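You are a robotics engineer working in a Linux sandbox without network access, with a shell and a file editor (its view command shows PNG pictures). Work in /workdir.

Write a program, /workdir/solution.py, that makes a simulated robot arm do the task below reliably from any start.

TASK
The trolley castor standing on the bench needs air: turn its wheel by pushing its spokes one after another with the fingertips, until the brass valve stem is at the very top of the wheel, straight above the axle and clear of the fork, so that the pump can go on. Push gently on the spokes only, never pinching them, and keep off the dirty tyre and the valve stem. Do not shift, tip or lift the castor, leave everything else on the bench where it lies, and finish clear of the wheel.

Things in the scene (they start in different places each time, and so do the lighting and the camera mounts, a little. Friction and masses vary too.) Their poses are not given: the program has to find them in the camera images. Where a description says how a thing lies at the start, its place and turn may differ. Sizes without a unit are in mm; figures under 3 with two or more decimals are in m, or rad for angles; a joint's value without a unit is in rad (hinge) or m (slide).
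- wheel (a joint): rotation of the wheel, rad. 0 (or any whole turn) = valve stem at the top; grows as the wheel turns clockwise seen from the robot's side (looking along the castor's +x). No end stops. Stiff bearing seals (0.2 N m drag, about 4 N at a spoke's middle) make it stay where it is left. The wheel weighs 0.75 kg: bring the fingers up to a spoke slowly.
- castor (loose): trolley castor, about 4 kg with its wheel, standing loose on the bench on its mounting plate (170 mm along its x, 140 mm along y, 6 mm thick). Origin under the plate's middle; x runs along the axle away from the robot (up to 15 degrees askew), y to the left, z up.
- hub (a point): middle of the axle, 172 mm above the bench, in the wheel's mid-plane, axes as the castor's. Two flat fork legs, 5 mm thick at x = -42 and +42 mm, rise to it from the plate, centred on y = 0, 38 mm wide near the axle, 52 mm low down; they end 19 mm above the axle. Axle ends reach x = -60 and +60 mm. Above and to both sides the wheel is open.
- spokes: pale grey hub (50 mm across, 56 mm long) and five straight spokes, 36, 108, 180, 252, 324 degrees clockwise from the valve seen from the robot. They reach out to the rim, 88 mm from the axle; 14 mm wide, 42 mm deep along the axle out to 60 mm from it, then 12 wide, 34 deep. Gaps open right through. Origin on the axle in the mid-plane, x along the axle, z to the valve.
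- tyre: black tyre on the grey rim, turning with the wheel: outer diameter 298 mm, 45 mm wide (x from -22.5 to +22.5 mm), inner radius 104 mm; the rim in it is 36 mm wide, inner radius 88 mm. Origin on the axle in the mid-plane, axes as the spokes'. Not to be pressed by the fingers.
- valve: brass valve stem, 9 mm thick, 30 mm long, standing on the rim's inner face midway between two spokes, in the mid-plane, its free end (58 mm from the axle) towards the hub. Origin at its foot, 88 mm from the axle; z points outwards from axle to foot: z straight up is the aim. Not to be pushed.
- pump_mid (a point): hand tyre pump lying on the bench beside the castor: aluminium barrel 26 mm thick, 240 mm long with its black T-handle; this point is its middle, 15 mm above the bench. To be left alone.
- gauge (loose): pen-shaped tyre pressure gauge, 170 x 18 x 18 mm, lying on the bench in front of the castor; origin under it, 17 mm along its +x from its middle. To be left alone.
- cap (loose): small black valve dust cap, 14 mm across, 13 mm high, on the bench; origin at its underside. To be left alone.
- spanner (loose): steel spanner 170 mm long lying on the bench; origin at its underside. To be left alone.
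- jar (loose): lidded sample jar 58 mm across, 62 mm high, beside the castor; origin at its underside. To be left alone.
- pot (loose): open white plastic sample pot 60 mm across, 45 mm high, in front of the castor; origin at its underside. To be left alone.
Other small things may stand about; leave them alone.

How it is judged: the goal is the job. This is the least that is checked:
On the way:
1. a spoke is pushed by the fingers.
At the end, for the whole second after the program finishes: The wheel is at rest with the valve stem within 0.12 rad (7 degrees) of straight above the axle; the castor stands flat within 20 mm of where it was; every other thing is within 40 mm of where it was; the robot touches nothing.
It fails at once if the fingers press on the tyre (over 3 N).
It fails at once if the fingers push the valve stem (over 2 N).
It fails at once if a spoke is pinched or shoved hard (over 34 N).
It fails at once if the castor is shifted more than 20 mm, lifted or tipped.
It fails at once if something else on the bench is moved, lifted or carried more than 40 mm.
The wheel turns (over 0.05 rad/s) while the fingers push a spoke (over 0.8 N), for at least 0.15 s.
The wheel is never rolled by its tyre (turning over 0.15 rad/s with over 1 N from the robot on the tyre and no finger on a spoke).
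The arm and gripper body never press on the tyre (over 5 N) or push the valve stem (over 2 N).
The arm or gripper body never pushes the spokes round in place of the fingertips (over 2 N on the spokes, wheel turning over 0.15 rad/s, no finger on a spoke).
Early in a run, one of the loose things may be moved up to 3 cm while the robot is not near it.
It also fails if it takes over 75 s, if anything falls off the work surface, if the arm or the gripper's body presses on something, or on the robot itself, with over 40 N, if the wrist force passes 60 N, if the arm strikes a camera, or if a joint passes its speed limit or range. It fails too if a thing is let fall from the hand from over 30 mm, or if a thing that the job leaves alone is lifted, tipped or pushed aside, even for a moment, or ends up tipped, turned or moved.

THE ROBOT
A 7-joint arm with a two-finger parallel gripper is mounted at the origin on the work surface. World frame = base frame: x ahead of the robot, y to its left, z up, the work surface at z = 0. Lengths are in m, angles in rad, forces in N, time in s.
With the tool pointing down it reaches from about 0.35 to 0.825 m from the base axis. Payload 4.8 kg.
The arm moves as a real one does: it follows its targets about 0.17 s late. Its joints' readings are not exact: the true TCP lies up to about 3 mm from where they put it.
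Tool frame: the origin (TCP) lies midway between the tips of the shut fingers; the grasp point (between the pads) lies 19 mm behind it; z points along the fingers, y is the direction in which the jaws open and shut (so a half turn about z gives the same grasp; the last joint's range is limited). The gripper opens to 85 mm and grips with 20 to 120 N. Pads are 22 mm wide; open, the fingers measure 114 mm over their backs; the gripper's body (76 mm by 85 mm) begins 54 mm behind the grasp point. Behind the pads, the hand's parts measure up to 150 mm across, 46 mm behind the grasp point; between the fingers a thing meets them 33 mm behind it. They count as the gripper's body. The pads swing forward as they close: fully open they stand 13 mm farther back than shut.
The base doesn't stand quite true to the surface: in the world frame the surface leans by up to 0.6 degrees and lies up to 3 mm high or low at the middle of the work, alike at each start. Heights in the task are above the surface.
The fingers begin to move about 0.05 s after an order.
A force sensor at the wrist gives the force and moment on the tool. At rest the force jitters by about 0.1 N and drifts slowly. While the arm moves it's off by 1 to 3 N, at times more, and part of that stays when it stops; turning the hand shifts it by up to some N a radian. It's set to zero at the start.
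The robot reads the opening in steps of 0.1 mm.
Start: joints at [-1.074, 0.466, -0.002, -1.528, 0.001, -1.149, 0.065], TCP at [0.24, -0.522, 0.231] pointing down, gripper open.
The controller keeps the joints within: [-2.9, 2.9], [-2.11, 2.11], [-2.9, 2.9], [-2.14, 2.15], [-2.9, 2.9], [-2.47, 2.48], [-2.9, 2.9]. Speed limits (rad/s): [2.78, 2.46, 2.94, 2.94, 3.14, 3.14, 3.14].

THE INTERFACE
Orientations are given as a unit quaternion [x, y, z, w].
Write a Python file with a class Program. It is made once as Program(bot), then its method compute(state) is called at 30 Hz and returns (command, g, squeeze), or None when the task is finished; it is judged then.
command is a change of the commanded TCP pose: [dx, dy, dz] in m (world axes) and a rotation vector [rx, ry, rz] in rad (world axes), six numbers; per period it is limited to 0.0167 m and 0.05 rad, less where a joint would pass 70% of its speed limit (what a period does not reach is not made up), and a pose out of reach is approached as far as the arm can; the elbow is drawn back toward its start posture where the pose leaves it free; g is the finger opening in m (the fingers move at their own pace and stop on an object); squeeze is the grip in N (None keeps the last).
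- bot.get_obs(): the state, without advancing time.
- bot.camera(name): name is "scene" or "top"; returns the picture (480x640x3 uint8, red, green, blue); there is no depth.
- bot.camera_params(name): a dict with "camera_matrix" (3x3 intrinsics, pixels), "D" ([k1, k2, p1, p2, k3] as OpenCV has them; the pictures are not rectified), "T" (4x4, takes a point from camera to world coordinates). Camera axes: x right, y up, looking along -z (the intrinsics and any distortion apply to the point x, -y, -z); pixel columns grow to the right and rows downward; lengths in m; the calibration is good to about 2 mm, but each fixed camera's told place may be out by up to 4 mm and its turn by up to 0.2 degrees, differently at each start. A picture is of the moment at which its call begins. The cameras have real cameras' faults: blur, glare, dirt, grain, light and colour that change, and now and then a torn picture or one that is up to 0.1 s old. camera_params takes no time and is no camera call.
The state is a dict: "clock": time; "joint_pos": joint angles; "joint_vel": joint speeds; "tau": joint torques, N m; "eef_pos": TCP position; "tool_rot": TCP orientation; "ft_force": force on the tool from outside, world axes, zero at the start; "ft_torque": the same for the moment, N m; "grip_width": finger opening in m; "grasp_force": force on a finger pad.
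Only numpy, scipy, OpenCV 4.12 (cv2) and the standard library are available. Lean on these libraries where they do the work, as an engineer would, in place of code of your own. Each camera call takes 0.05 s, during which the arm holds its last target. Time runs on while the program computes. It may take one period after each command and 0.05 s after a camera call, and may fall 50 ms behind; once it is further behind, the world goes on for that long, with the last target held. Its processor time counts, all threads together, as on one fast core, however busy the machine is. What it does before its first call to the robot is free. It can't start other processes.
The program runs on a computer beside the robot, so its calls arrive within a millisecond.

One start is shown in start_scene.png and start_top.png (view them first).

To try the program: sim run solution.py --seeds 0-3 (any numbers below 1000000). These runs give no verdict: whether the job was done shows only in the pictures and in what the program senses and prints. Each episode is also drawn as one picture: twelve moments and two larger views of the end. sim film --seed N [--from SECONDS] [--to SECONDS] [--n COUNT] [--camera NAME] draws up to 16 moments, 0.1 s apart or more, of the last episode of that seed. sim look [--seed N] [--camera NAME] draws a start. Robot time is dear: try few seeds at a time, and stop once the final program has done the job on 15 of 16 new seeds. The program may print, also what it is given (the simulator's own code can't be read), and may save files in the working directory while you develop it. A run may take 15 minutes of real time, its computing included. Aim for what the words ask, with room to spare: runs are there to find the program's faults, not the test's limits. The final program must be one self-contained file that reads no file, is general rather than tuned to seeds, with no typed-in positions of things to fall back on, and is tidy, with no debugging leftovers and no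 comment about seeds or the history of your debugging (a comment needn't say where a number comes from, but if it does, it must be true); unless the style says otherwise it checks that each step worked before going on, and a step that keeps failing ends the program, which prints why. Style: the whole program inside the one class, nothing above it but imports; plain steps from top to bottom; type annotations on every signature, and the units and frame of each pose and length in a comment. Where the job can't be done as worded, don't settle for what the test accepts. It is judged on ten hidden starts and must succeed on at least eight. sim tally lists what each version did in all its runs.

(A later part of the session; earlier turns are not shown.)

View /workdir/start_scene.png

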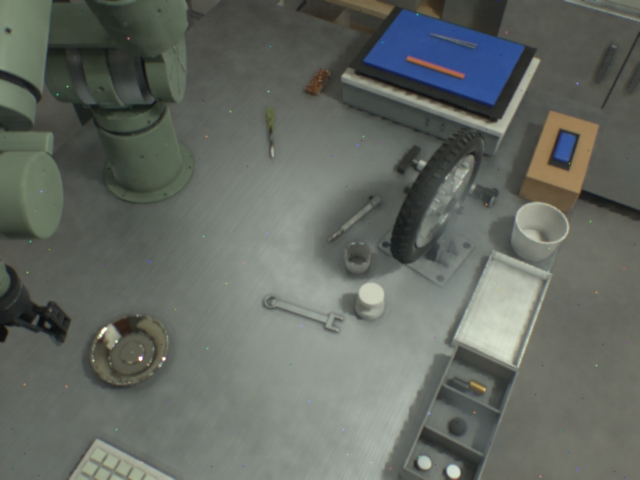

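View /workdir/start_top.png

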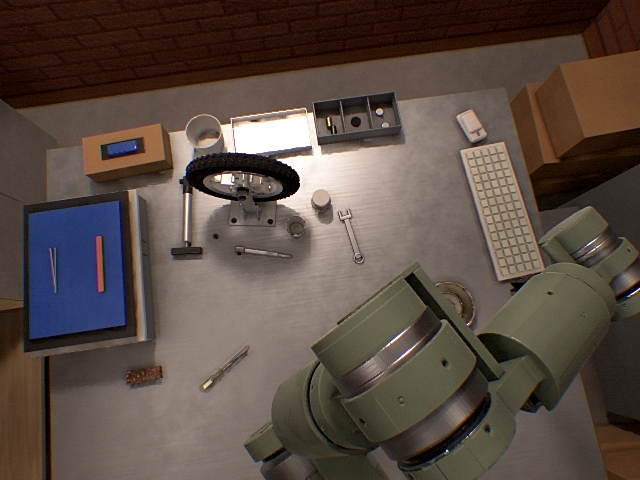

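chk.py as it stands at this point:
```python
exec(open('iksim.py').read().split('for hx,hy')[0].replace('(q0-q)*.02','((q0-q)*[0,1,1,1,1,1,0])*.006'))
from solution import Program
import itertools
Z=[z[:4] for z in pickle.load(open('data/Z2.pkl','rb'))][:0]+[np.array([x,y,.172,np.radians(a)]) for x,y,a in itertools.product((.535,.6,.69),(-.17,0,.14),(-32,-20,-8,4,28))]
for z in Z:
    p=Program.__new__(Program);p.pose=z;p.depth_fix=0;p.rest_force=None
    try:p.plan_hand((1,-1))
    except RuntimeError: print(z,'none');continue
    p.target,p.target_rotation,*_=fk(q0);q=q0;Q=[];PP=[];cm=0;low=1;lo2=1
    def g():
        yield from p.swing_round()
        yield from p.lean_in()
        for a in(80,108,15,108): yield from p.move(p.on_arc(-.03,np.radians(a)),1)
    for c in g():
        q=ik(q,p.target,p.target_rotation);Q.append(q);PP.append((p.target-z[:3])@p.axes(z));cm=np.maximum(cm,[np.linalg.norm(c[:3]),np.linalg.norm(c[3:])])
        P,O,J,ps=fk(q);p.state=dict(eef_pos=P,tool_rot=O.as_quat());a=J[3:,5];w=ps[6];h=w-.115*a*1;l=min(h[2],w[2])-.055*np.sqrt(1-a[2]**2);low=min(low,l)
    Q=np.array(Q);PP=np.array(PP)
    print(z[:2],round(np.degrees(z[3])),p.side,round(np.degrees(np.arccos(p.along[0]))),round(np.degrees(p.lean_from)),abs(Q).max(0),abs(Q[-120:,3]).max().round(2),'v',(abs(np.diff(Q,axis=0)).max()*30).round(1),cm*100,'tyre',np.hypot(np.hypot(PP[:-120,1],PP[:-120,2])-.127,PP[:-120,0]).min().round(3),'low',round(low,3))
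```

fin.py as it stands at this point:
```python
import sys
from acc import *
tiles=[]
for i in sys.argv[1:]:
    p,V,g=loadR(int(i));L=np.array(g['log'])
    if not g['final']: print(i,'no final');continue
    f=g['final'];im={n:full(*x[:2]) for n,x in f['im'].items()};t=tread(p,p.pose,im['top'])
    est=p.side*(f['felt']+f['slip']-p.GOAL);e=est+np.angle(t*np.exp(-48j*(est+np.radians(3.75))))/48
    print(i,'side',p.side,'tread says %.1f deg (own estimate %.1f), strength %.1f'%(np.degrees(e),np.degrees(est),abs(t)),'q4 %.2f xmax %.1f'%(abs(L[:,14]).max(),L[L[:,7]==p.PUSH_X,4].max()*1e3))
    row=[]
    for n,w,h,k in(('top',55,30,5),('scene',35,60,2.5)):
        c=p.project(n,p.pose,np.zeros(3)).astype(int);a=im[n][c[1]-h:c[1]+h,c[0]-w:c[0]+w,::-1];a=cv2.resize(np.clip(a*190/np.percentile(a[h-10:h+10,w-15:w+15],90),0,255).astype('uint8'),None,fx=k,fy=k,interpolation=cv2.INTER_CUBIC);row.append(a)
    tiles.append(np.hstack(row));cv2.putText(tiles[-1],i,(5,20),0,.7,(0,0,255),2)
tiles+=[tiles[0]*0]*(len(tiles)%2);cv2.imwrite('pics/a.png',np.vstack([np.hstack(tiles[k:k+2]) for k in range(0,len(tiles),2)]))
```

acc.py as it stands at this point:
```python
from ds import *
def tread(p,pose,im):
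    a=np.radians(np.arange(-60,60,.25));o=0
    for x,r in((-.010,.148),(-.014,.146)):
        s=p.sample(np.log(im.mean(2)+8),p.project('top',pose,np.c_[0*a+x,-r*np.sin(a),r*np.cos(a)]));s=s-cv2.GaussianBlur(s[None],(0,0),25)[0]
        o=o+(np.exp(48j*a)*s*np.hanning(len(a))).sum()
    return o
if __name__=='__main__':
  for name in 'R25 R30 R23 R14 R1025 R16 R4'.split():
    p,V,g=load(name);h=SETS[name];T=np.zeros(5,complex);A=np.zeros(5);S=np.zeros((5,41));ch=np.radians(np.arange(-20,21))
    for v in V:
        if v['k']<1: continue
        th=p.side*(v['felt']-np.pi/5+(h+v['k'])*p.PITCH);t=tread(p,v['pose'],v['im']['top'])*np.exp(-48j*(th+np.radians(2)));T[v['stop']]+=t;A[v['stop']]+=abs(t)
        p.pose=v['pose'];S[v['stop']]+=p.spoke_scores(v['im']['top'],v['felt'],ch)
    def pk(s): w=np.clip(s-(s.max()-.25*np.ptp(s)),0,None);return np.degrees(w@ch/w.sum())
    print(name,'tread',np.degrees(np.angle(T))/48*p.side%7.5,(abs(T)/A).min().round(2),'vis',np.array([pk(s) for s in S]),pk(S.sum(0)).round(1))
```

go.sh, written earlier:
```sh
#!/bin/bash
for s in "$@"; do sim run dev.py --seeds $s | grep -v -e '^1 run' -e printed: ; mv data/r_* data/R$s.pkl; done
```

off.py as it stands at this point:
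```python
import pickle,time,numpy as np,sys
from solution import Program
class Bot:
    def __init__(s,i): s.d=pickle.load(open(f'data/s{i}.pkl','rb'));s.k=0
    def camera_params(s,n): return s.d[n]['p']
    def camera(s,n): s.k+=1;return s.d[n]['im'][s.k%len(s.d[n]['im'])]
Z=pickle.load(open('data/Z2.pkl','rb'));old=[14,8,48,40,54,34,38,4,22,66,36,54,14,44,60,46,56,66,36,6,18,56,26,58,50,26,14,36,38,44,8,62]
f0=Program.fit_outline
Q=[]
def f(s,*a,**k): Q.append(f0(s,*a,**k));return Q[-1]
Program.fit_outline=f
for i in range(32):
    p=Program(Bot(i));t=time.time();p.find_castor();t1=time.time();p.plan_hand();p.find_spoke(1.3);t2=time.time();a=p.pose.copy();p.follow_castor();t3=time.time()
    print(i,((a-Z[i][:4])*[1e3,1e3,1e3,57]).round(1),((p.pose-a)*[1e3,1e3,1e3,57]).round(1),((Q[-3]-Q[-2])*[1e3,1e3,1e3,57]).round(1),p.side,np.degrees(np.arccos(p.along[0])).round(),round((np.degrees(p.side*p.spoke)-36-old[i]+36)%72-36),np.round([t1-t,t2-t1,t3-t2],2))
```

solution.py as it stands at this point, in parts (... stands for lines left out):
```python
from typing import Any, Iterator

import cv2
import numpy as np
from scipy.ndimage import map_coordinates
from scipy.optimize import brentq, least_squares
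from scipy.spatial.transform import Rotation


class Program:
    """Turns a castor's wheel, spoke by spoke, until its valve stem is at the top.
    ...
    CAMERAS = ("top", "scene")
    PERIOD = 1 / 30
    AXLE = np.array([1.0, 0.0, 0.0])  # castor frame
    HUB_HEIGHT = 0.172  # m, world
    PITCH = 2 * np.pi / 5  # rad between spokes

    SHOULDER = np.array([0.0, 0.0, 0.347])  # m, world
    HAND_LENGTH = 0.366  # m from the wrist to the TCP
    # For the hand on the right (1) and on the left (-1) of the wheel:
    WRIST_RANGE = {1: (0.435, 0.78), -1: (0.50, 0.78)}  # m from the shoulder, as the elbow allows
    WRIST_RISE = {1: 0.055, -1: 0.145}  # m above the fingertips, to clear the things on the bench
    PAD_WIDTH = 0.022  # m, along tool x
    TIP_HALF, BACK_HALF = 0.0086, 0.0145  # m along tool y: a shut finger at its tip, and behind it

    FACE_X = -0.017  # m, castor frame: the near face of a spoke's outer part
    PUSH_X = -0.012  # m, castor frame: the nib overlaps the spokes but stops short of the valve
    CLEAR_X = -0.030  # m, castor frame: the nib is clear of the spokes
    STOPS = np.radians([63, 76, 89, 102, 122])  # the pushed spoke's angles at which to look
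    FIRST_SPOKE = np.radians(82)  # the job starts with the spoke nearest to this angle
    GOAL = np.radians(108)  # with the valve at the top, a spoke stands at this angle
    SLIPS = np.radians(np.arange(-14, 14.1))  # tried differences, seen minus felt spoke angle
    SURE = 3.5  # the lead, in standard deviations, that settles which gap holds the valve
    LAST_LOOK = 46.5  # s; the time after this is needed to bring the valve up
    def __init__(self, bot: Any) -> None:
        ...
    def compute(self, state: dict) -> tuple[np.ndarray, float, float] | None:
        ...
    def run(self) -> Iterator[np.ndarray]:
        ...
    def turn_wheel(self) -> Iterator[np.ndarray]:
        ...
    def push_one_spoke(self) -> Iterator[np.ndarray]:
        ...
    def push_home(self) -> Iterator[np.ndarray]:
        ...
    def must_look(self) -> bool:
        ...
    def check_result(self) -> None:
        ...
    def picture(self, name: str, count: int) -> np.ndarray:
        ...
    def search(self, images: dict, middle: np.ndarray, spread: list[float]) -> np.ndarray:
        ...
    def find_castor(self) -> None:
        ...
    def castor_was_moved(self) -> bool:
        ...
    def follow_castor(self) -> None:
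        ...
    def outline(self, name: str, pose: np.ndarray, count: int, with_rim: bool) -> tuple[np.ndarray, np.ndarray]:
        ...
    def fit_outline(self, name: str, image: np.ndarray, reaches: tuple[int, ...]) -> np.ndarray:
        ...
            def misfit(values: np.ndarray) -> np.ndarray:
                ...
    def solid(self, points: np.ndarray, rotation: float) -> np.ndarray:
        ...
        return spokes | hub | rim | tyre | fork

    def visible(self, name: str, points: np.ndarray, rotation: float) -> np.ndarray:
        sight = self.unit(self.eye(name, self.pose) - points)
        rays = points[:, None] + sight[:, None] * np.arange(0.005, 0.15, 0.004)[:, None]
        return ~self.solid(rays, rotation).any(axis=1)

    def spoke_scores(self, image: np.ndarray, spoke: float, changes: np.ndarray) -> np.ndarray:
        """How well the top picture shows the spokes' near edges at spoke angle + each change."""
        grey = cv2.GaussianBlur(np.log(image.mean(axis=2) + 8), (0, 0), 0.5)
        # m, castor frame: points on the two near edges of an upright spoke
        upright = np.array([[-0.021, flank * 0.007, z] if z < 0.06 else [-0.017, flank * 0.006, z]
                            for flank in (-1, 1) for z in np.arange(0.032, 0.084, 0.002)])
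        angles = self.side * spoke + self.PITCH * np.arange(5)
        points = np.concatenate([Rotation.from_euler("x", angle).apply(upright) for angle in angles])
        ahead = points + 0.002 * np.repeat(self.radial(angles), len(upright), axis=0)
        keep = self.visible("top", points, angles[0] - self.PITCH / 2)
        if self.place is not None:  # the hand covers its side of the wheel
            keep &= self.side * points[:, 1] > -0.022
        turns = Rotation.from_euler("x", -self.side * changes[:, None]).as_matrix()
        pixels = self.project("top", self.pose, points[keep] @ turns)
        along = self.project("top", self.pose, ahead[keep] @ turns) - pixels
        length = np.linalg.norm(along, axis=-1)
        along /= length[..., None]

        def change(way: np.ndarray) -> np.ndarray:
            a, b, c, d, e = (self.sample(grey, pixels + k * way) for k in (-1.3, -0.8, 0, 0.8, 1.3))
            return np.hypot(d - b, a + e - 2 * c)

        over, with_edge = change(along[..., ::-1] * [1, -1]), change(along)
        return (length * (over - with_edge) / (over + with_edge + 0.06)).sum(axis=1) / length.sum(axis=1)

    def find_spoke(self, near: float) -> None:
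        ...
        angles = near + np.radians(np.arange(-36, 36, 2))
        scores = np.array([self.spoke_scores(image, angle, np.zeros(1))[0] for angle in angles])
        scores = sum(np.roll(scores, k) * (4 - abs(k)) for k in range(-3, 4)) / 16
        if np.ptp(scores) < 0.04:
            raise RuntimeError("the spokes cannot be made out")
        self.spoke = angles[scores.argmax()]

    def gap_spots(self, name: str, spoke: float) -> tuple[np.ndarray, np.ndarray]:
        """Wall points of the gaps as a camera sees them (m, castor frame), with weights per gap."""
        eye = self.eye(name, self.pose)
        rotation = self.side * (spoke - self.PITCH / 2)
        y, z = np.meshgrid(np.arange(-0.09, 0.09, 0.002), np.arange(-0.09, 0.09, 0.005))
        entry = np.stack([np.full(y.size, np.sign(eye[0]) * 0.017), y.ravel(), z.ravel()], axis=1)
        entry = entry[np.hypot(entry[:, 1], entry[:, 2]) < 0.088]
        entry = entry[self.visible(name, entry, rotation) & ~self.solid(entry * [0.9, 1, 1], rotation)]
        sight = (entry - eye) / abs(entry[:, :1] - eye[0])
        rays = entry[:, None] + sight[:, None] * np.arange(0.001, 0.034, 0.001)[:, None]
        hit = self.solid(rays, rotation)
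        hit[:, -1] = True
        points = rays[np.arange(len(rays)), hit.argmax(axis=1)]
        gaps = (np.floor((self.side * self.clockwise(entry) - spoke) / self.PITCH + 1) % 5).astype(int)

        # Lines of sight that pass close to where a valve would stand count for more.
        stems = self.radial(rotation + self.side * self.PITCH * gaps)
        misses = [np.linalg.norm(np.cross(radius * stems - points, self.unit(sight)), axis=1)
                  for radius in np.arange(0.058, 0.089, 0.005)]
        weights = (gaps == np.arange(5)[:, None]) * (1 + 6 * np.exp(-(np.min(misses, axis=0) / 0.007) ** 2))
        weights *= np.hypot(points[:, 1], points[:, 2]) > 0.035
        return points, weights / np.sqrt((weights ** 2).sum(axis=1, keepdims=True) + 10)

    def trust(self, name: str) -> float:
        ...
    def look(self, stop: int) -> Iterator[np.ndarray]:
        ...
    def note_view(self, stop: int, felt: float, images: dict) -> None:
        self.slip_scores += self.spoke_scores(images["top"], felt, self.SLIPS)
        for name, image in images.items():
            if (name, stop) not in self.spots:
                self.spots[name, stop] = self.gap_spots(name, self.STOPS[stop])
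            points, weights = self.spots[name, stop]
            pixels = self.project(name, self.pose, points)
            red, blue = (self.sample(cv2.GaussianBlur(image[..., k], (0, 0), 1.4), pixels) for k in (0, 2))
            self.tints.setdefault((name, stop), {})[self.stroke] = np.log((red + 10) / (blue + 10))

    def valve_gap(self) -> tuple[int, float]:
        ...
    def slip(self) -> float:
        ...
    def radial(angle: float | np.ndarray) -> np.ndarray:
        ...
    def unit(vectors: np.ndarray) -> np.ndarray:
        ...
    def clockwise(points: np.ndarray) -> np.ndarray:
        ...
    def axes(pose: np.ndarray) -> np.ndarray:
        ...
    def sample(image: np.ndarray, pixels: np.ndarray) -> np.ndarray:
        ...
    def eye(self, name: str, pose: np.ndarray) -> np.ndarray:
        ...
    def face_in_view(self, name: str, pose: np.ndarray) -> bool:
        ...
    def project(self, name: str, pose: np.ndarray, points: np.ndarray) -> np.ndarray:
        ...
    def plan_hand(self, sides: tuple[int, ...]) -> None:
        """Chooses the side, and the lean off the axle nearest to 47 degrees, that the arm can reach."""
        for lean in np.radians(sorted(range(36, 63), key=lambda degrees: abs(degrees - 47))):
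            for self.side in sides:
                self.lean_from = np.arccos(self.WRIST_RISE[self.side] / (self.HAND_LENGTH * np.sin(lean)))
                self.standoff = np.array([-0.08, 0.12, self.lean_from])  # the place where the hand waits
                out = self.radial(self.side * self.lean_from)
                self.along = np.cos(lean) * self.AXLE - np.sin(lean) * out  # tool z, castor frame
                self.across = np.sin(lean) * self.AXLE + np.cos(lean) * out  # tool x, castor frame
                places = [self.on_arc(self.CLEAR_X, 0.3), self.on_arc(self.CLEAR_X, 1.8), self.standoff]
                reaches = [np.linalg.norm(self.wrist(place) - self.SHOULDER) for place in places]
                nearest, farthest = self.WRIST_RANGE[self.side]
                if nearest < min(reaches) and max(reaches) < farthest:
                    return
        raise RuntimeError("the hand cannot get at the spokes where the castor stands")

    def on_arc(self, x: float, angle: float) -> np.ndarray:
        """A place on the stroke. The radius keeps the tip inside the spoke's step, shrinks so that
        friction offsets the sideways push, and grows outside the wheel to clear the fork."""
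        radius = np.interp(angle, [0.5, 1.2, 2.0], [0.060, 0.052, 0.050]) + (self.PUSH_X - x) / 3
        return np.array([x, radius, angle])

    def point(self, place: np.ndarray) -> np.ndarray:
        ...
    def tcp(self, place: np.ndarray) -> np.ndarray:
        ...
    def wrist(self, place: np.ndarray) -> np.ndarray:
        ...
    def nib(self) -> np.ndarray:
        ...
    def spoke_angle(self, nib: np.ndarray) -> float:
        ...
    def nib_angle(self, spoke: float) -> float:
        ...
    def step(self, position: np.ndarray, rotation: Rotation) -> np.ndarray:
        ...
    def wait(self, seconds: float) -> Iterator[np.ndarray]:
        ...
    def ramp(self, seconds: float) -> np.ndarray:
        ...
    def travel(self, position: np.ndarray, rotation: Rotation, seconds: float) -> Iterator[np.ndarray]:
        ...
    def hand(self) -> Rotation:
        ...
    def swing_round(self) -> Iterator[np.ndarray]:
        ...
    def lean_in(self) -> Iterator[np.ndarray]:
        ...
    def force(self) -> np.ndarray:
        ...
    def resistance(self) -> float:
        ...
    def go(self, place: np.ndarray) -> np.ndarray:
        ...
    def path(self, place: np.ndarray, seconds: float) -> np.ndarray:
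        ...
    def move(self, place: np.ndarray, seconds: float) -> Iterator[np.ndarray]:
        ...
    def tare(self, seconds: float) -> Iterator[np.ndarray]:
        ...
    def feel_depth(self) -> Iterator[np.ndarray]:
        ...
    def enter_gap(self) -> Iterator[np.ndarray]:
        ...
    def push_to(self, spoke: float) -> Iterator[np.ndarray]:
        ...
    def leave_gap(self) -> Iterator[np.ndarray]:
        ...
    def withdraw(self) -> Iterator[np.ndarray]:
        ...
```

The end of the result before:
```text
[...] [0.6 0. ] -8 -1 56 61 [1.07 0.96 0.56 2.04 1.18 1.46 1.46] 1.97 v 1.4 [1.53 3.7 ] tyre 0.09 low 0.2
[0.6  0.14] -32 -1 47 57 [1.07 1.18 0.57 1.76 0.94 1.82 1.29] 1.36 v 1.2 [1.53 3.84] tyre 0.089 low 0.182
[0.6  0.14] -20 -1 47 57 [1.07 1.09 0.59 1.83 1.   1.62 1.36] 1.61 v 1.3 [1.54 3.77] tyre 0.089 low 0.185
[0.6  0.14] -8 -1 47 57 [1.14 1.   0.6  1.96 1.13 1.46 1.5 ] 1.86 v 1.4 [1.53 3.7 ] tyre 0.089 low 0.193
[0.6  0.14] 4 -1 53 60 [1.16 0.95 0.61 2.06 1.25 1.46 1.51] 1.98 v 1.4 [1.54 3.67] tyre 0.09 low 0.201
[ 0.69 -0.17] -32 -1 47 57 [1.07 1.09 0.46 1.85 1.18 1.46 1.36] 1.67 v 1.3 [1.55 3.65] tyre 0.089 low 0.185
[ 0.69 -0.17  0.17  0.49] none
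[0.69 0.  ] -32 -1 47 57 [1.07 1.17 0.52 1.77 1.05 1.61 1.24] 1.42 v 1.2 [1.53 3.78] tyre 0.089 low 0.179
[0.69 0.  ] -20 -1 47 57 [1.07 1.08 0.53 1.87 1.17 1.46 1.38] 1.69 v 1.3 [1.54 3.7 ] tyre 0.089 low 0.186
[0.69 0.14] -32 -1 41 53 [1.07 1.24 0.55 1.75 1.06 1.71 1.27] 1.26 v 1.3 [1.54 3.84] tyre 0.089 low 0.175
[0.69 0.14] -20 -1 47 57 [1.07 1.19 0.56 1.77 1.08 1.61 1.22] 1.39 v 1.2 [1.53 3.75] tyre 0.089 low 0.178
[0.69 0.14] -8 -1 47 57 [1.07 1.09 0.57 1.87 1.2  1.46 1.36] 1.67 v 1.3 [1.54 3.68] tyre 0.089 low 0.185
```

```bash
cd /workdir; python3 - <<'E'
s=open('/workdir/solution.py').read()
def cut(a,b,new):
    global s
    i=s.index(a);j=s.index(b,i);s=s[:i]+new+s[j:]
s=s.replace("{1: (0.435, 0.78), -1: (0.50, 0.78)}","{1: (0.428, 0.79), -1: (0.482, 0.79)}")
s=s.replace("    PAD_WIDTH =","    BEST_LEAN = {1: 47, -1: 53}  # degrees between the fingers and the axle\n    PAD_WIDTH =",1)
cut("        \"\"\"Chooses the side, and","    def on_arc",'''        """Chooses the side and the lean, as near the best lean as the arm can reach."""
        options = [(side, degrees) for side in sides for degrees in range(33, 62)]
        options.sort(key=lambda option: abs(option[1] - self.BEST_LEAN[option[0]]))
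        for self.side, degrees in options:
            lean = np.radians(degrees)
            self.lean_from = np.arccos(self.WRIST_RISE[self.side] / (self.HAND_LENGTH * np.sin(lean)))
            self.standoff = np.array([-0.08, 0.12, self.lean_from])  # the place where the hand waits
            out = self.radial(self.side * self.lean_from)
            self.along = np.cos(lean) * self.AXLE - np.sin(lean) * out  # tool z, castor frame
            self.across = np.sin(lean) * self.AXLE + np.cos(lean) * out  # tool x, castor frame
            places = [self.on_arc(self.CLEAR_X, 0.3), self.on_arc(self.CLEAR_X, 1.8), self.standoff]
            reaches = [np.linalg.norm(self.wrist(place) - self.SHOULDER) for place in places]
            nearest, farthest = self.WRIST_RANGE[self.side]
            if nearest < min(reaches) and max(reaches) < farthest:
                return
        raise RuntimeError("the hand cannot get at the spokes where the castor stands")

''')
open('/workdir/solution.py','w').write(s)
E
python3 chk.py | awk '{print}' | cut -c1-150 | grep -e ' -1 ' -e none -e ' 1 5' -e ' 1 6' -e ' 1 3'; python3 mkdev.py False; ./go.sh 15 7 12; python3 fin.py 15 7 12 20; python3 show2.py 15
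```

View /workdir/pics/f.png

```text
[ 0.54 -0.17] -32 -1 53 60 [1.07 0.95 0.49 2.02 1.08 1.46 1.5 ] 1.99 v 1.3 [1.52 3.72] tyre 0.09 low 0.2
[ 0.54 -0.17] -20 1 56 80 [1.53 0.93 0.39 2.05 1.25 1.47 1.28] 2.05 v 1.2 [1.11 3.91] tyre 0.09 low 0.157
[0.54 0.  ] -32 -1 53 60 [1.07 1.03 0.55 1.85 0.86 1.68 1.4 ] 1.72 v 1.3 [1.55 3.82] tyre 0.09 low 0.192
[0.54 0.  ] -20 -1 53 60 [1.07 0.96 0.57 1.99 0.99 1.53 1.48] 1.94 v 1.3 [1.54 3.79] tyre 0.09 low 0.198
[0.54 0.  ] -8 -1 60 63 [1.07 0.92 0.58 2.07 1.05 1.48 1.46] 2.04 v 1.3 [1.54 3.71] tyre 0.09 low 0.204
[0.54 0.  ] 4 1 52 79 [1.25 0.93 0.39 2.06 1.19 1.46 1.28] 2.06 v 1.2 [1.06 3.9 ] tyre 0.09 low 0.158
[0.54 0.14] -32 -1 53 60 [1.07 1.15 0.58 1.76 0.83 1.92 1.32] 1.39 v 1.2 [1.54 3.89] tyre 0.09 low 0.188
[0.54 0.14] -20 -1 53 60 [1.1  1.07 0.6  1.83 0.88 1.73 1.37] 1.63 v 1.3 [1.54 3.83] tyre 0.09 low 0.189
[0.54 0.14] -8 -1 53 60 [1.2  0.99 0.61 1.95 0.97 1.58 1.44] 1.86 v 1.3 [1.54 3.79] tyre 0.09 low 0.195
[0.54 0.14] 4 -1 56 61 [1.26 0.93 0.63 2.08 1.11 1.48 1.5 ] 2.03 v 1.4 [1.53 3.76] tyre 0.09 low 0.203
[ 0.6  -0.17] -32 -1 53 60 [1.07 1.02 0.48 1.91 1.07 1.46 1.37] 1.81 v 1.3 [1.53 3.7 ] tyre 0.09 low 0.191
[ 0.6  -0.17] -20 -1 54 61 [1.07 0.94 0.49 2.09 1.31 1.46 1.54] 2.03 v 1.4 [1.53 3.66] tyre 0.09 low 0.206
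[0.6 0. ] -32 -1 53 60 [1.07 1.1  0.53 1.79 0.92 1.69 1.29] 1.55 v 1.2 [1.52 3.79] tyre 0.09 low 0.186
[0.6 0. ] -20 -1 53 60 [1.07 1.02 0.55 1.91 1.02 1.52 1.38] 1.79 v 1.3 [1.53 3.73] tyre 0.09 low 0.191
[0.6 0. ] -8 -1 53 60 [1.07 0.93 0.56 2.09 1.25 1.46 1.55] 2.03 v 1.4 [1.54 3.69] tyre 0.09 low 0.204
[0.6  0.14] -32 -1 51 59 [1.07 1.22 0.56 1.74 0.92 1.91 1.23] 1.26 v 1.2 [1.53 3.84] tyre 0.09 low 0.182
[0.6  0.14] -20 -1 53 60 [1.07 1.13 0.58 1.79 0.95 1.73 1.27] 1.48 v 1.2 [1.53 3.78] tyre 0.09 low 0.184
[0.6  0.14] -8 -1 53 60 [1.11 1.04 0.59 1.89 1.04 1.55 1.35] 1.73 v 1.3 [1.53 3.72] tyre 0.09 low 0.189
[0.6  0.14] 4 -1 53 60 [1.16 0.95 0.61 2.06 1.25 1.46 1.51] 1.98 v 1.4 [1.54 3.67] tyre 0.09 low 0.201
[ 0.69 -0.17] -32 -1 53 60 [1.07 1.13 0.46 1.79 1.09 1.46 1.2 ] 1.53 v 1.2 [1.53 3.68] tyre 0.09 low 0.182
[ 0.69 -0.17] 28 1 33 74 [1.22 1.21 0.71 1.6  0.81 1.62 0.75] 1.32 v 0.9 [1.17 3.9 ] tyre 0.088 low 0.179
[0.69 0.  ] -32 -1 53 60 [1.07 1.23 0.51 1.73 1.   1.73 1.13] 1.27 v 1.1 [1.54 3.74] tyre 0.09 low 0.178
[0.69 0.  ] -20 -1 53 60 [1.07 1.12 0.53 1.81 1.09 1.51 1.22] 1.55 v 1.2 [1.55 3.67] tyre 0.09 low 0.183
[0.69 0.14] -32 -1 42 54 [1.07 1.25 0.55 1.74 1.06 1.73 1.25] 1.23 v 1.2 [1.53 3.83] tyre 0.089 low 0.175
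[0.69 0.14] -20 -1 53 60 [1.07 1.24 0.56 1.74 1.04 1.74 1.12] 1.24 v 1.2 [1.53 3.78] tyre 0.09 low 0.178
[0.69 0.14] -8 -1 53 60 [1.07 1.13 0.57 1.81 1.12 1.52 1.21] 1.53 v 1.2 [1.53 3.71] tyre 0.09 low 0.182
seed 15: ran (38.97 s, 1.8 s of it while the program computed)
  peaks (forces smoothed over 0.04 s; joint_speed as a share of its limit): {'wrist_N': 8.45, 'joint_speed': 0.36}
    Done: valve +2.0 degrees from the top by estimate; its gap led by 4.7 standard deviations.
    seen final -4.0
    pose [ 0.6    0.014  0.172 -0.538] side -1 lean 53.0 depthfix 2.7 moved [ 0.  -0.   0.  -0.1] slip 1.4 contacts [1.1, -1.9, -2.4]
    [(0, 0, 0.0), (1, 0, 0.0), (2, 4, 4.7)]
seed 15 drawn, picture: /workdir/pics/film_51_15.png
seed 7: ran (36.16 s, 1.93 s of it while the program computed)
  peaks (forces smoothed over 0.04 s; joint_speed as a share of its limit): {'wrist_N': 7.7, 'joint_speed': 0.37}
    Stopped: the wheel did not come to rest with the valve at the top.
    pose [ 0.588  0.129  0.172 -0.269] side -1 lean 53.0 depthfix 4.1 moved [-0.  -0.2  0.  -0. ] slip 2.1 contacts [0.5, 0.6, -2.2]
    [(0, 0, 0.0), (1, 0, 0.0), (2, 4, 4.4)]
seed 7 drawn, picture: /workdir/pics/film_52_7.png
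seed 12: ran (35.56 s, 1.89 s of it while the program computed)
  peaks (forces smoothed over 0.04 s; joint_speed as a share of its limit): {'wrist_N': 7.15, 'joint_speed': 0.41}
    Done: valve -0.4 degrees from the top by estimate; its gap led by 3.9 standard deviations.
    seen final -0.4
    pose [ 0.559  0.023  0.172 -0.109] side -1 lean 57.0 depthfix 0.8 moved [ 0.1 -0.2  0.  -0.1] slip 1.0 contacts [-0.6, -1.6, -2.3]
    [(0, 0, 0.0), (1, 0, 0.0), (2, 4, 3.9)]
seed 12 drawn, picture: /workdir/pics/film_53_12.png
15 side -1 tread says 1.3 deg (own estimate -2.0), strength 9.4 q4 1.51 xmax -9.8
7 side -1 tread says 3.3 deg (own estimate 0.4), strength 24.1 q4 1.60 xmax -9.8
12 side -1 tread says -2.1 deg (own estimate 0.4), strength 17.2 q4 1.99 xmax -9.2
20 side -1 tread says -1.3 deg (own estimate 1.5), strength 19.9 q4 1.90 xmax -9.4
[(np.float64(16.7), [-5.1, 5.3, 5.3], 68), (np.float64(18.6), [-4.6, -3.7, 6.3], 102), (np.float64(18.5), [-4.3, -3.2, 6.4], 101), (np.float64(16.7), [-4.2, 4.0, 5.8], 68), (np.float64(18.6), [-4.8, -3.3, 5.6], 102), (np.float64(18.6), [-4.7, -3.1, 5.7], 102), (np.float64(16.7), [-4.9, 3.1, 5.3], 68), (np.float64(18.7), [-3.8, -3.4, 5.9], 102)]
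```

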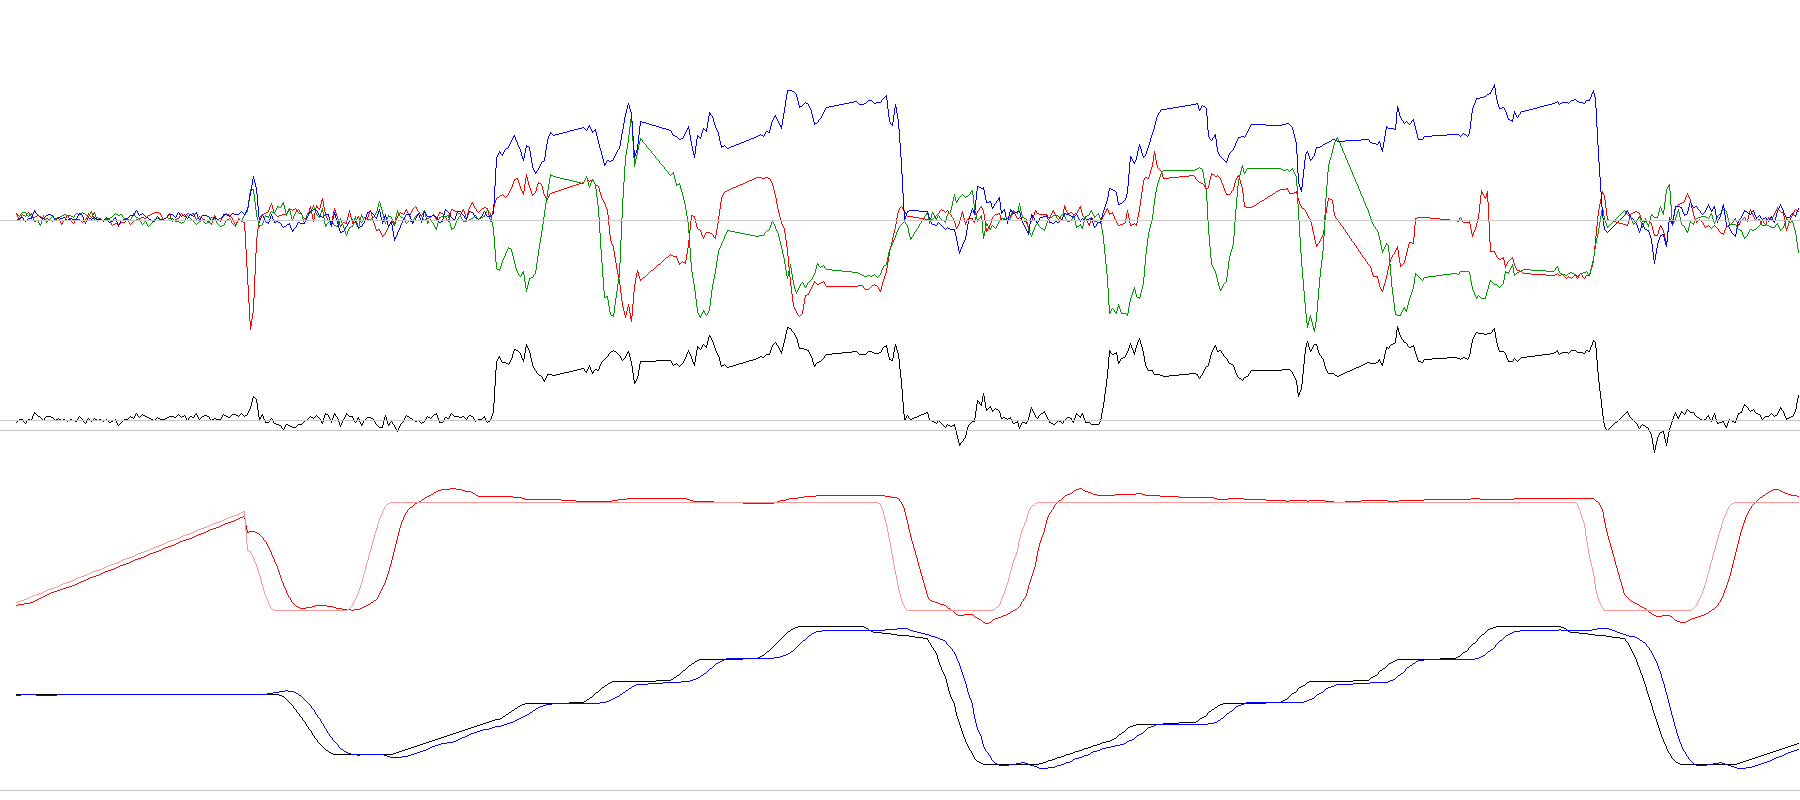

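```bash
cd /workdir; cat > ov.py <<'E'
import sys
from acc import *
from scipy.spatial.transform import Rotation
rows=[]
for i in sys.argv[1:]:
    p,V,g=loadR(int(i));im={n:full(*x[:2]) for n,x in g['final']['im'].items()};row=[]
    for n,w,h,k in(('top',45,30,9),('scene',45,60,4.5)):
        sg=np.sign(p.eye(n,p.pose)[0]);up=np.array([[sg*.021,f*.007,z] if z<.06 else [sg*.017,f*.006,z] for f in(-1,1) for z in np.arange(.03,.088,.003)]+[[x,f*.007,.06] for f in(-1,1) for x in np.arange(-.02,.021,.003)])
        P=np.concatenate([Rotation.from_euler('x',a).apply(up) for a in np.radians(36+72*np.arange(5))]);P=P[p.visible(n,P,0)];Vv=np.array([[0,0,z] for z in np.arange(.058,.088,.004)])
        c=p.project(n,p.pose,np.array([sg*.015,0,0])).astype(int);a=im[n][c[1]-h:c[1]+h,c[0]-w:c[0]+w,::-1];a=cv2.resize(np.clip(a*190/np.percentile(a[h-10:h+10,w-15:w+15],90),0,255).astype('uint8'),None,fx=k,fy=k,interpolation=cv2.INTER_CUBIC);a0=a.copy()
        for Q,col in((P,(0,0,255)),(Vv,(0,255,0))):
            for u in p.project(n,p.pose,Q): cv2.circle(a,tuple(((u-c+[w+.5,h+.5])*k).astype(int)),1,col,-1)
        row+=[a] if n=='top' else [a,a0]
    rows.append(np.hstack(row))
    ch=np.radians(np.arange(-20,21,2));print(i,(p.spoke_scores(im['top'],p.GOAL,ch)*100).astype(int))
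    for m in range(5):
        W=[v for v in V if v['stop']==m];print('  ',m,[np.degrees(np.angle(tread(p,v['pose'],v['im']['top'])*np.exp(-48j*(p.side*(v['felt']-np.pi/5+(4-g['stroke']+v['k'])*p.PITCH)+np.radians(3.75))))/48*p.side).round(1).item() for v in W])
cv2.imwrite('pics/a.png',np.vstack(rows))
E
python3 ov.py 15 7 12 20
```

View /workdir/pics/a.png

```text
15 [26 29 32 32 35 36 36 38 40 40 38 37 38 41 40 39 42 42 41 41 42]
   0 [-1.6, -0.6]
   1 [-1.7, -1.3, -1.3]
   2 [-1.3, -1.2, -1.6]
   3 [-1.8, -1.3, -1.7]
   4 [-1.8, -1.2]
7 [-2 -3 -4  1  6 10 15 19 22 22 24 26 27 26 27 32 33 33 32 34 37]
   0 [-1.1, -1.0]
   1 [-1.6, -1.6]
   2 [-1.6, -1.7]
   3 [-1.1, -1.0]
   4 [-0.6, -0.6]
12 [13 16 20 23 24 25 27 30 33 36 39 37 35 34 33 32 30 25 21 15 13]
   0 [-3.5, -3.6]
   1 [3.0, 2.7]
   2 [3.3, 2.9]
   3 [3.7, 3.4]
   4 [3.1, 3.3]
20 [14 14 19 23 30 33 36 38 40 43 43 41 36 33 33 31 29 25 21 15 14]
   0 [-3.6, -3.6, 3.5]
   1 [-2.7, -2.4, -2.9]
   2 [-3.4, -3.2, -3.3]
   3 [-3.6, -3.3, -3.5, -3.3]
   4 [-2.5, -2.9, -3.0]
```

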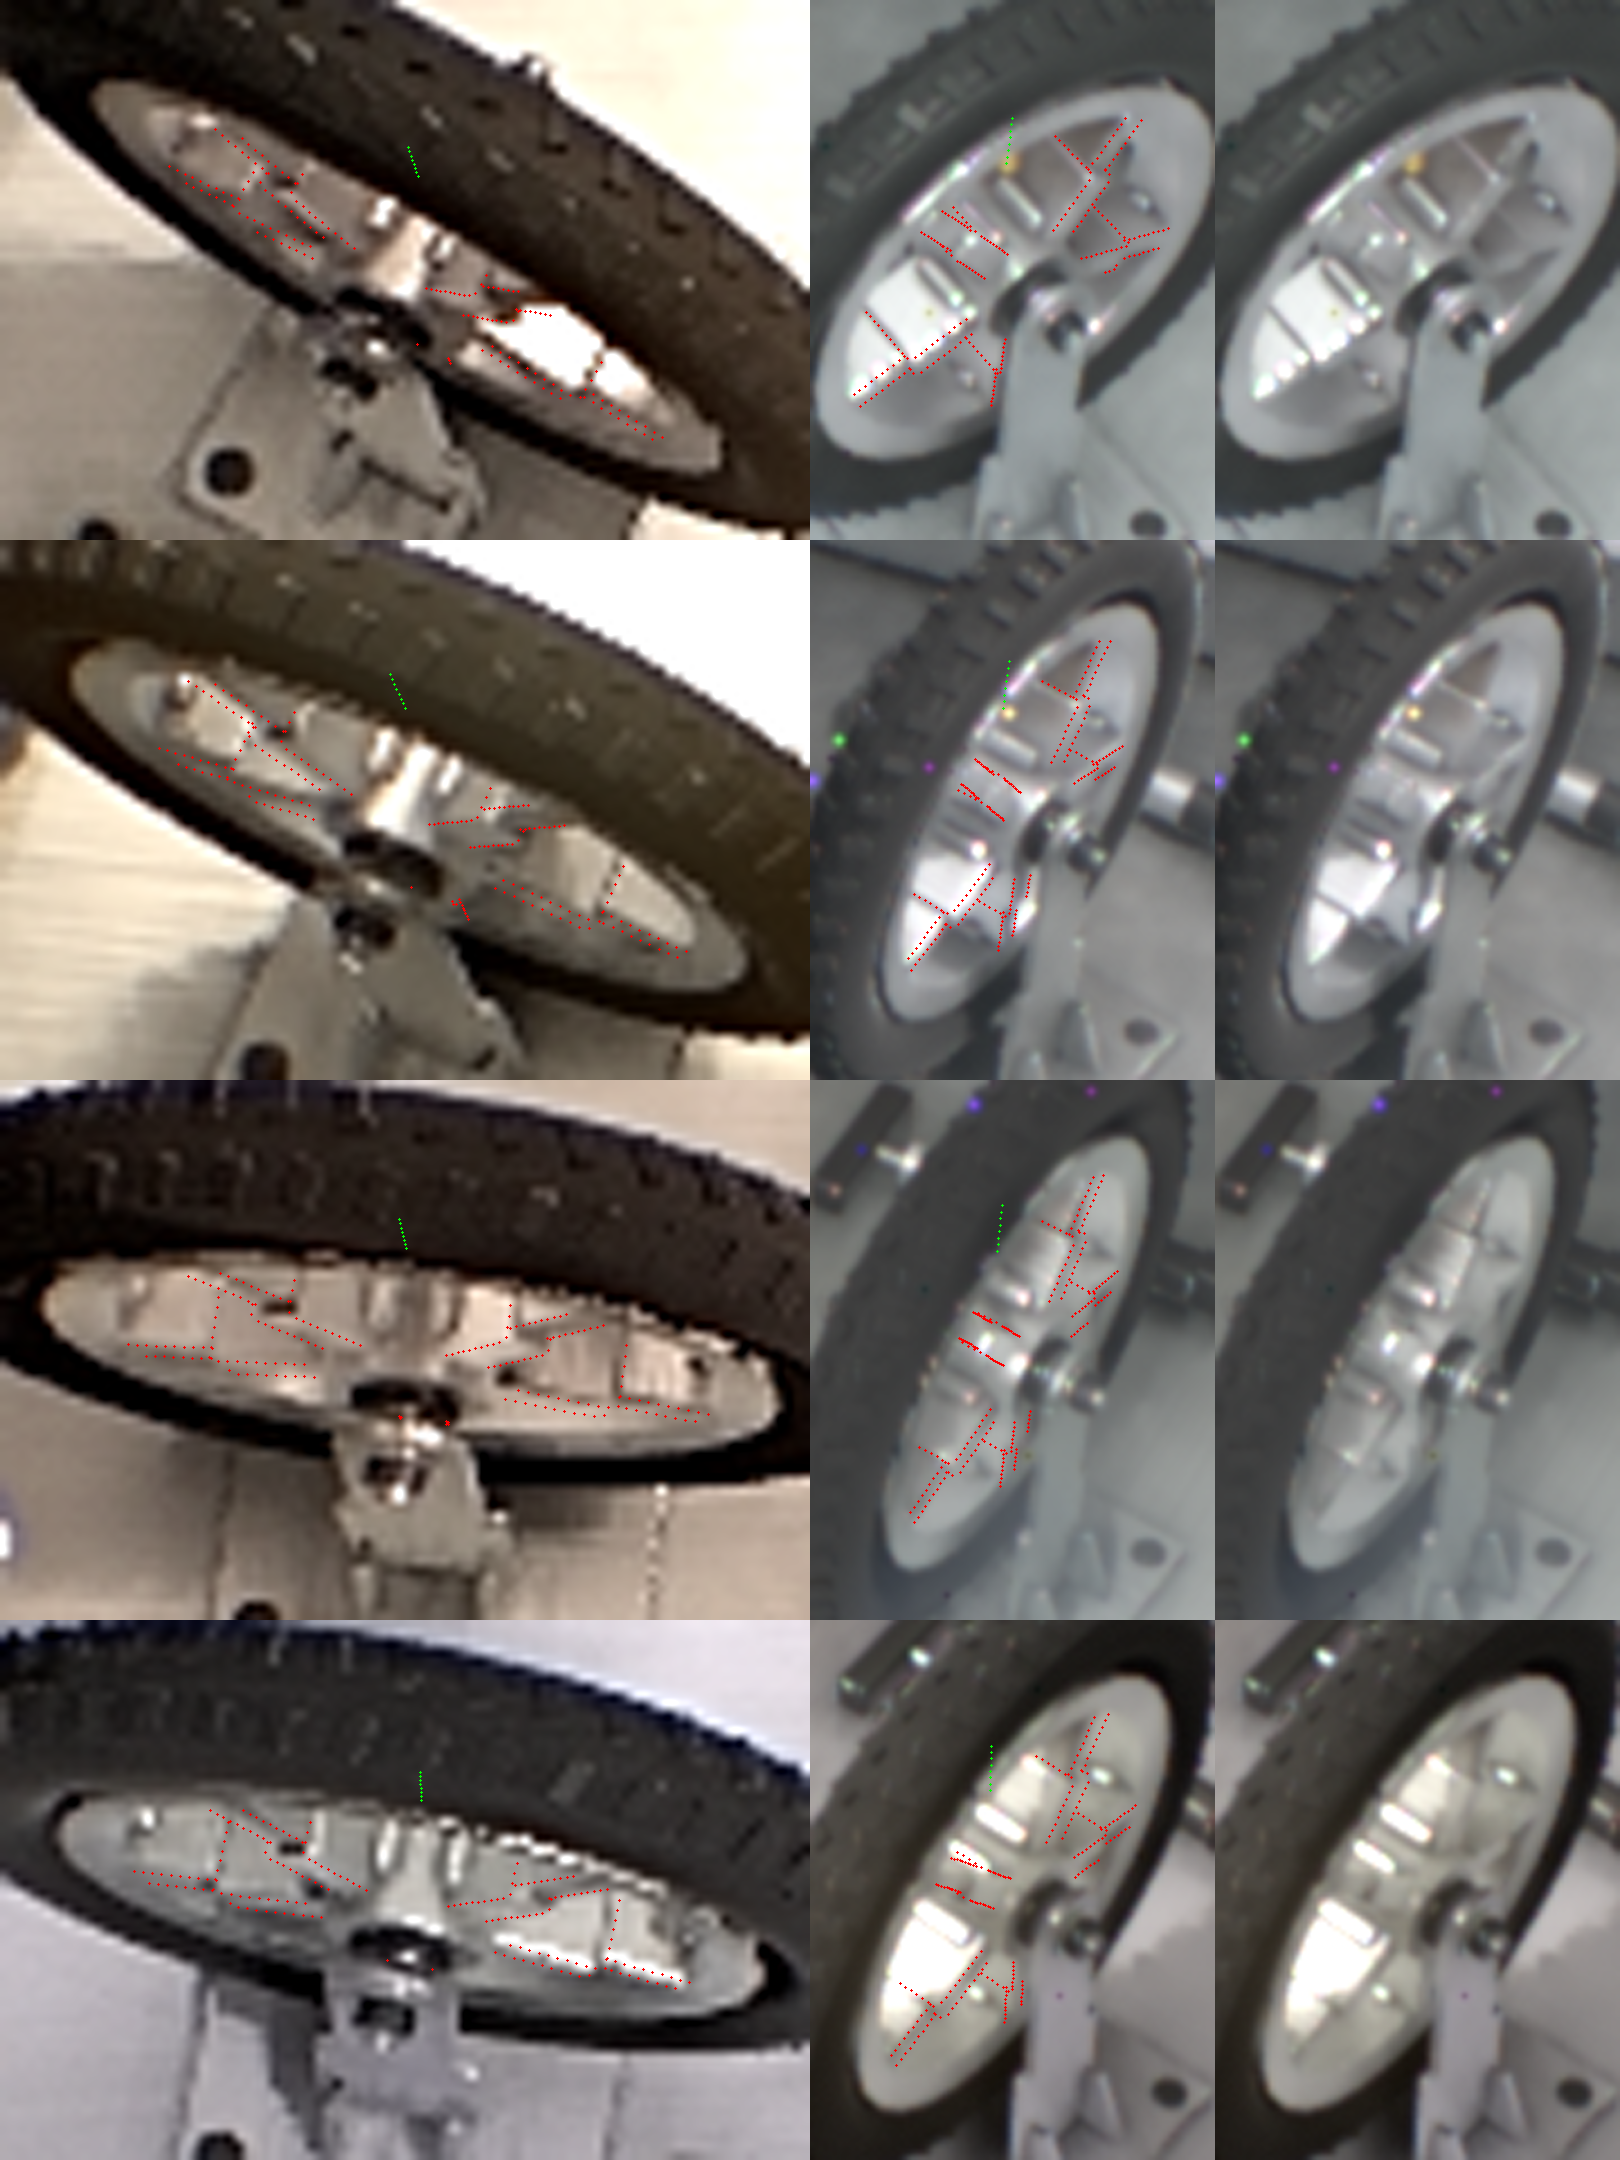

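```bash
cd /workdir; python3 - <<'E'
s=open('/workdir/solution.py').read()
def cut(a,b,new):
    global s
    i=s.index(a);j=s.index(b,i);s=s[:i]+new+s[j:]
def rep(a,b):
    global s
    assert a in s,a
    s=s.replace(a,b)
cut("    def spoke_scores(","    def gap_spots(",'''    def spoke_scores(self, name: str, image: np.ndarray, spoke: float, changes: np.ndarray) -> np.ndarray:
        """How well a picture shows the spokes' front edges at the spoke angle plus each change."""
        grey = cv2.GaussianBlur(np.log(image.mean(axis=2) + 8), (0, 0), 0.5)
        eye = self.unit(self.eye(name, self.pose))
        # m, castor frame: points on the two front edges of an upright spoke
        upright = np.array([[0.021, flank * 0.007, z] if z < 0.06 else [0.017, flank * 0.006, z]
                            for flank in (-1, 1) for z in np.arange(0.032, 0.084, 0.002)])
        upright[:, 0] *= np.sign(eye[0])
        angles = self.side * spoke + self.PITCH * np.arange(5)
        points = np.concatenate([Rotation.from_euler("x", angle).apply(upright) for angle in angles])
        ahead = points + 0.002 * np.repeat(self.radial(angles), len(upright), axis=0)
        keep = self.visible(name, points, angles[0] - self.PITCH / 2)
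        if eye[0] < 0 and self.place is not None and self.place[0] > self.standoff[0]:
            keep &= self.side * points[:, 1] > -0.022  # the hand covers the rest
        turns = Rotation.from_euler("x", -self.side * changes[:, None]).as_matrix()
        pixels = self.project(name, self.pose, points[keep] @ turns)
        along = self.project(name, self.pose, ahead[keep] @ turns) - pixels
        length = np.linalg.norm(along, axis=-1)
        along /= length[..., None]

        def contrast(way: np.ndarray) -> np.ndarray:
            a, b, c, d, e = (self.sample(grey, pixels + k * way) for k in (-1.3, -0.8, 0, 0.8, 1.3))
            return np.hypot(d - b, a + e - 2 * c)

        over, with_edge = contrast(along[..., ::-1] * [1, -1]), contrast(along)
        score = (length * (over - with_edge) / (over + with_edge + 0.06)).sum(axis=1) / length.sum(axis=1)
        return score * (eye[0] / 0.33) ** 2  # a slanting view tells less

    def find_spoke(self, near: float) -> None:
        """Measures the angle of the spoke that is nearest to the given one."""
        images = {name: self.picture(name, 4) for name in self.CAMERAS if self.face_in_view(name, self.pose)}
        angles = near + np.radians(np.arange(-36, 36, 2))
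        scores = sum(np.concatenate([self.spoke_scores(name, image, group[1], group - group[1])
                                     for group in angles.reshape(-1, 3)]) for name, image in images.items())
        scores = gaussian_filter1d(scores, 1.6, mode="wrap")
        if np.ptp(scores) < 0.02:
            raise RuntimeError("the spokes cannot be made out")
        self.spoke = angles[scores.argmax()]

''')
rep("import map_coordinates","import gaussian_filter1d, map_coordinates")
rep('''        self.slip_scores += self.spoke_scores(images["top"], felt, self.SLIPS)
        for name, image in images.items():
''','''        for name, image in images.items():
            if self.face_in_view(name, self.pose):
                self.slip_scores += self.spoke_scores(name, image, felt, self.SLIPS)
''')
open('/workdir/solution.py','w').write(s)
E
cat > ev.py <<'E'
from acc import *
ch=np.radians(np.arange(-20,21))
def pk(s): w=np.clip(s-(s.max()-.25*np.ptp(s)),0,None);return np.degrees(w@ch/w.sum()).round(1)
for i in (15,7,12,20,0,25,30,23,14,16):
    p,V,g=loadR(i);p.standoff=np.array([-.08]);S={n:np.zeros((5,41)) for n in p.CAMERAS}
    for v in V:
        p.pose=v['pose']
        for n in v['im']:
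            if p.face_in_view(n,p.pose): S[n][v['stop']]+=p.spoke_scores(n,v['im'][n],v['felt'],ch)
    print(i,*[(n,np.array([pk(s) for s in S[n]]),float(pk(S[n].sum(0))),float(np.ptp(S[n].sum(0)).round(1))) for n in S if S[n].any()],'both',pk(sum(S.values()).sum(0)),end=' ')
    if g['final']:
        p.place=None;p.pose=g['pose'];im={n:full(*x[:2]) for n,x in g['final']['im'].items()};F=[p.spoke_scores(n,im[n],p.GOAL,ch) for n in im if p.face_in_view(n,p.pose)];print('final',[float(pk(f)) for f in F],pk(sum(F)),'felt',np.degrees(g['final']['felt']-p.GOAL).round(1),end='')
    print()
E
python3 ev.py; sed -i 's/p.plan_hand()/p.plan_hand((1,-1))/; s/((Q\[-3\]-Q\[-2\]).*round(1),p.side/p.side/' off.py; python3 off.py | cut -d']' -f3-  | awk '{printf "%s:%s/%s/%s ",NR-1,$1,$2,$3}'
```

```text
15 ('top', array([-2.2,  1.2,  3.9,  6.8, 16.1]), 4.2, 0.7) ('scene', array([-0.2, -1.5, -0.1, -1.6, -1.7]), -1.2, 6.1) both -0.9 final [-5.1, -3.1] -3.3 felt 0.5
7 ('top', array([2.9, 4.6, 3.4, 7.3, 8.5]), 4.6, 1.6) ('scene', array([-1.5, -1.4, -2.2, -1. , -1. ]), -1.4, 3.4) both -0.1 final [2.4, -2.8] -2.1 felt -2.5
12 ('top', array([ 1.9, -1.4,  5.1,  4. ,  4.9]), 3.0, 1.4) ('scene', array([ 0.1, -0.3,  1.4, -1.2, -2.6]), -0.5, 1.6) both 1.0 final [-1.4, -4.5] -3.5 felt -1.5
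20 ('top', array([8.5, 4.7, 0.4, 0.6, 8.8]), 3.4, 2.2) ('scene', array([-4. , -0.7,  5. ,  1.7, -1.8]), -0.9, 4.2) both 0.5 final [-2.0, -2.5] -2.2 felt -3.4
0 ('top', array([ 4. , -2. , -4.3, -1.8,  2. ]), -1.1, 4.1) both -1.1 final [-6.1] -6.1 felt -0.6
25 ('top', array([9.4, 7.1, 3.9, 1.6, 7.4]), 5.8, 4.3) both 5.8 
30 ('top', array([ 7.9,  3.9,  3. , -0.1,  1. ]), 3.2, 4.4) ('scene', array([ 3.6,  2.8,  0.6,  0.1, -6.5]), -1.1, 2.0) both 1.7 
23 ('top', array([13. ,  5.2,  4.2,  1. ,  2.3]), 4.4, 6.8) ('scene', array([ 5.7,  3.9, -1.6, -2.1, -6.4]), -0.9, 2.0) both 3.0 
14 ('top', array([ 4.8,  5.7,  2.5,  2.3, 14.1]), 5.1, 5.4) both 5.1 
16 ('top', array([11.5,  9.7,  4.8,  4.1, -7.9]), 6.6, 5.3) both 6.6 
0:1/47.0/0 1:1/47.0/0 2:1/55.0/0 3:1/47.0/0 4:1/47.0/0 5:-1/53.0/2 6:1/47.0/4 7:-1/53.0/0 8:-1/53.0/2 9:1/47.0/0 10:1/47.0/0 11:1/47.0/-2 12:-1/57.0/-4 13:-1/53.0/-2 14:1/47.0/0 15:-1/53.0/2 16:1/50.0/-2 17:1/47.0/-4 18:-1/55.0/4 19:-1/53.0/0 20:-1/56.0/0 21:-1/53.0/0 22:1/47.0/2 23:-1/58.0/4 24:-1/53.0/-2 25:1/47.0/2 26:1/47.0/0 27:1/47.0/-2 28:-1/53.0/0 29:1/48.0/2 30:1/50.0/-2 31:1/47.0/0
```

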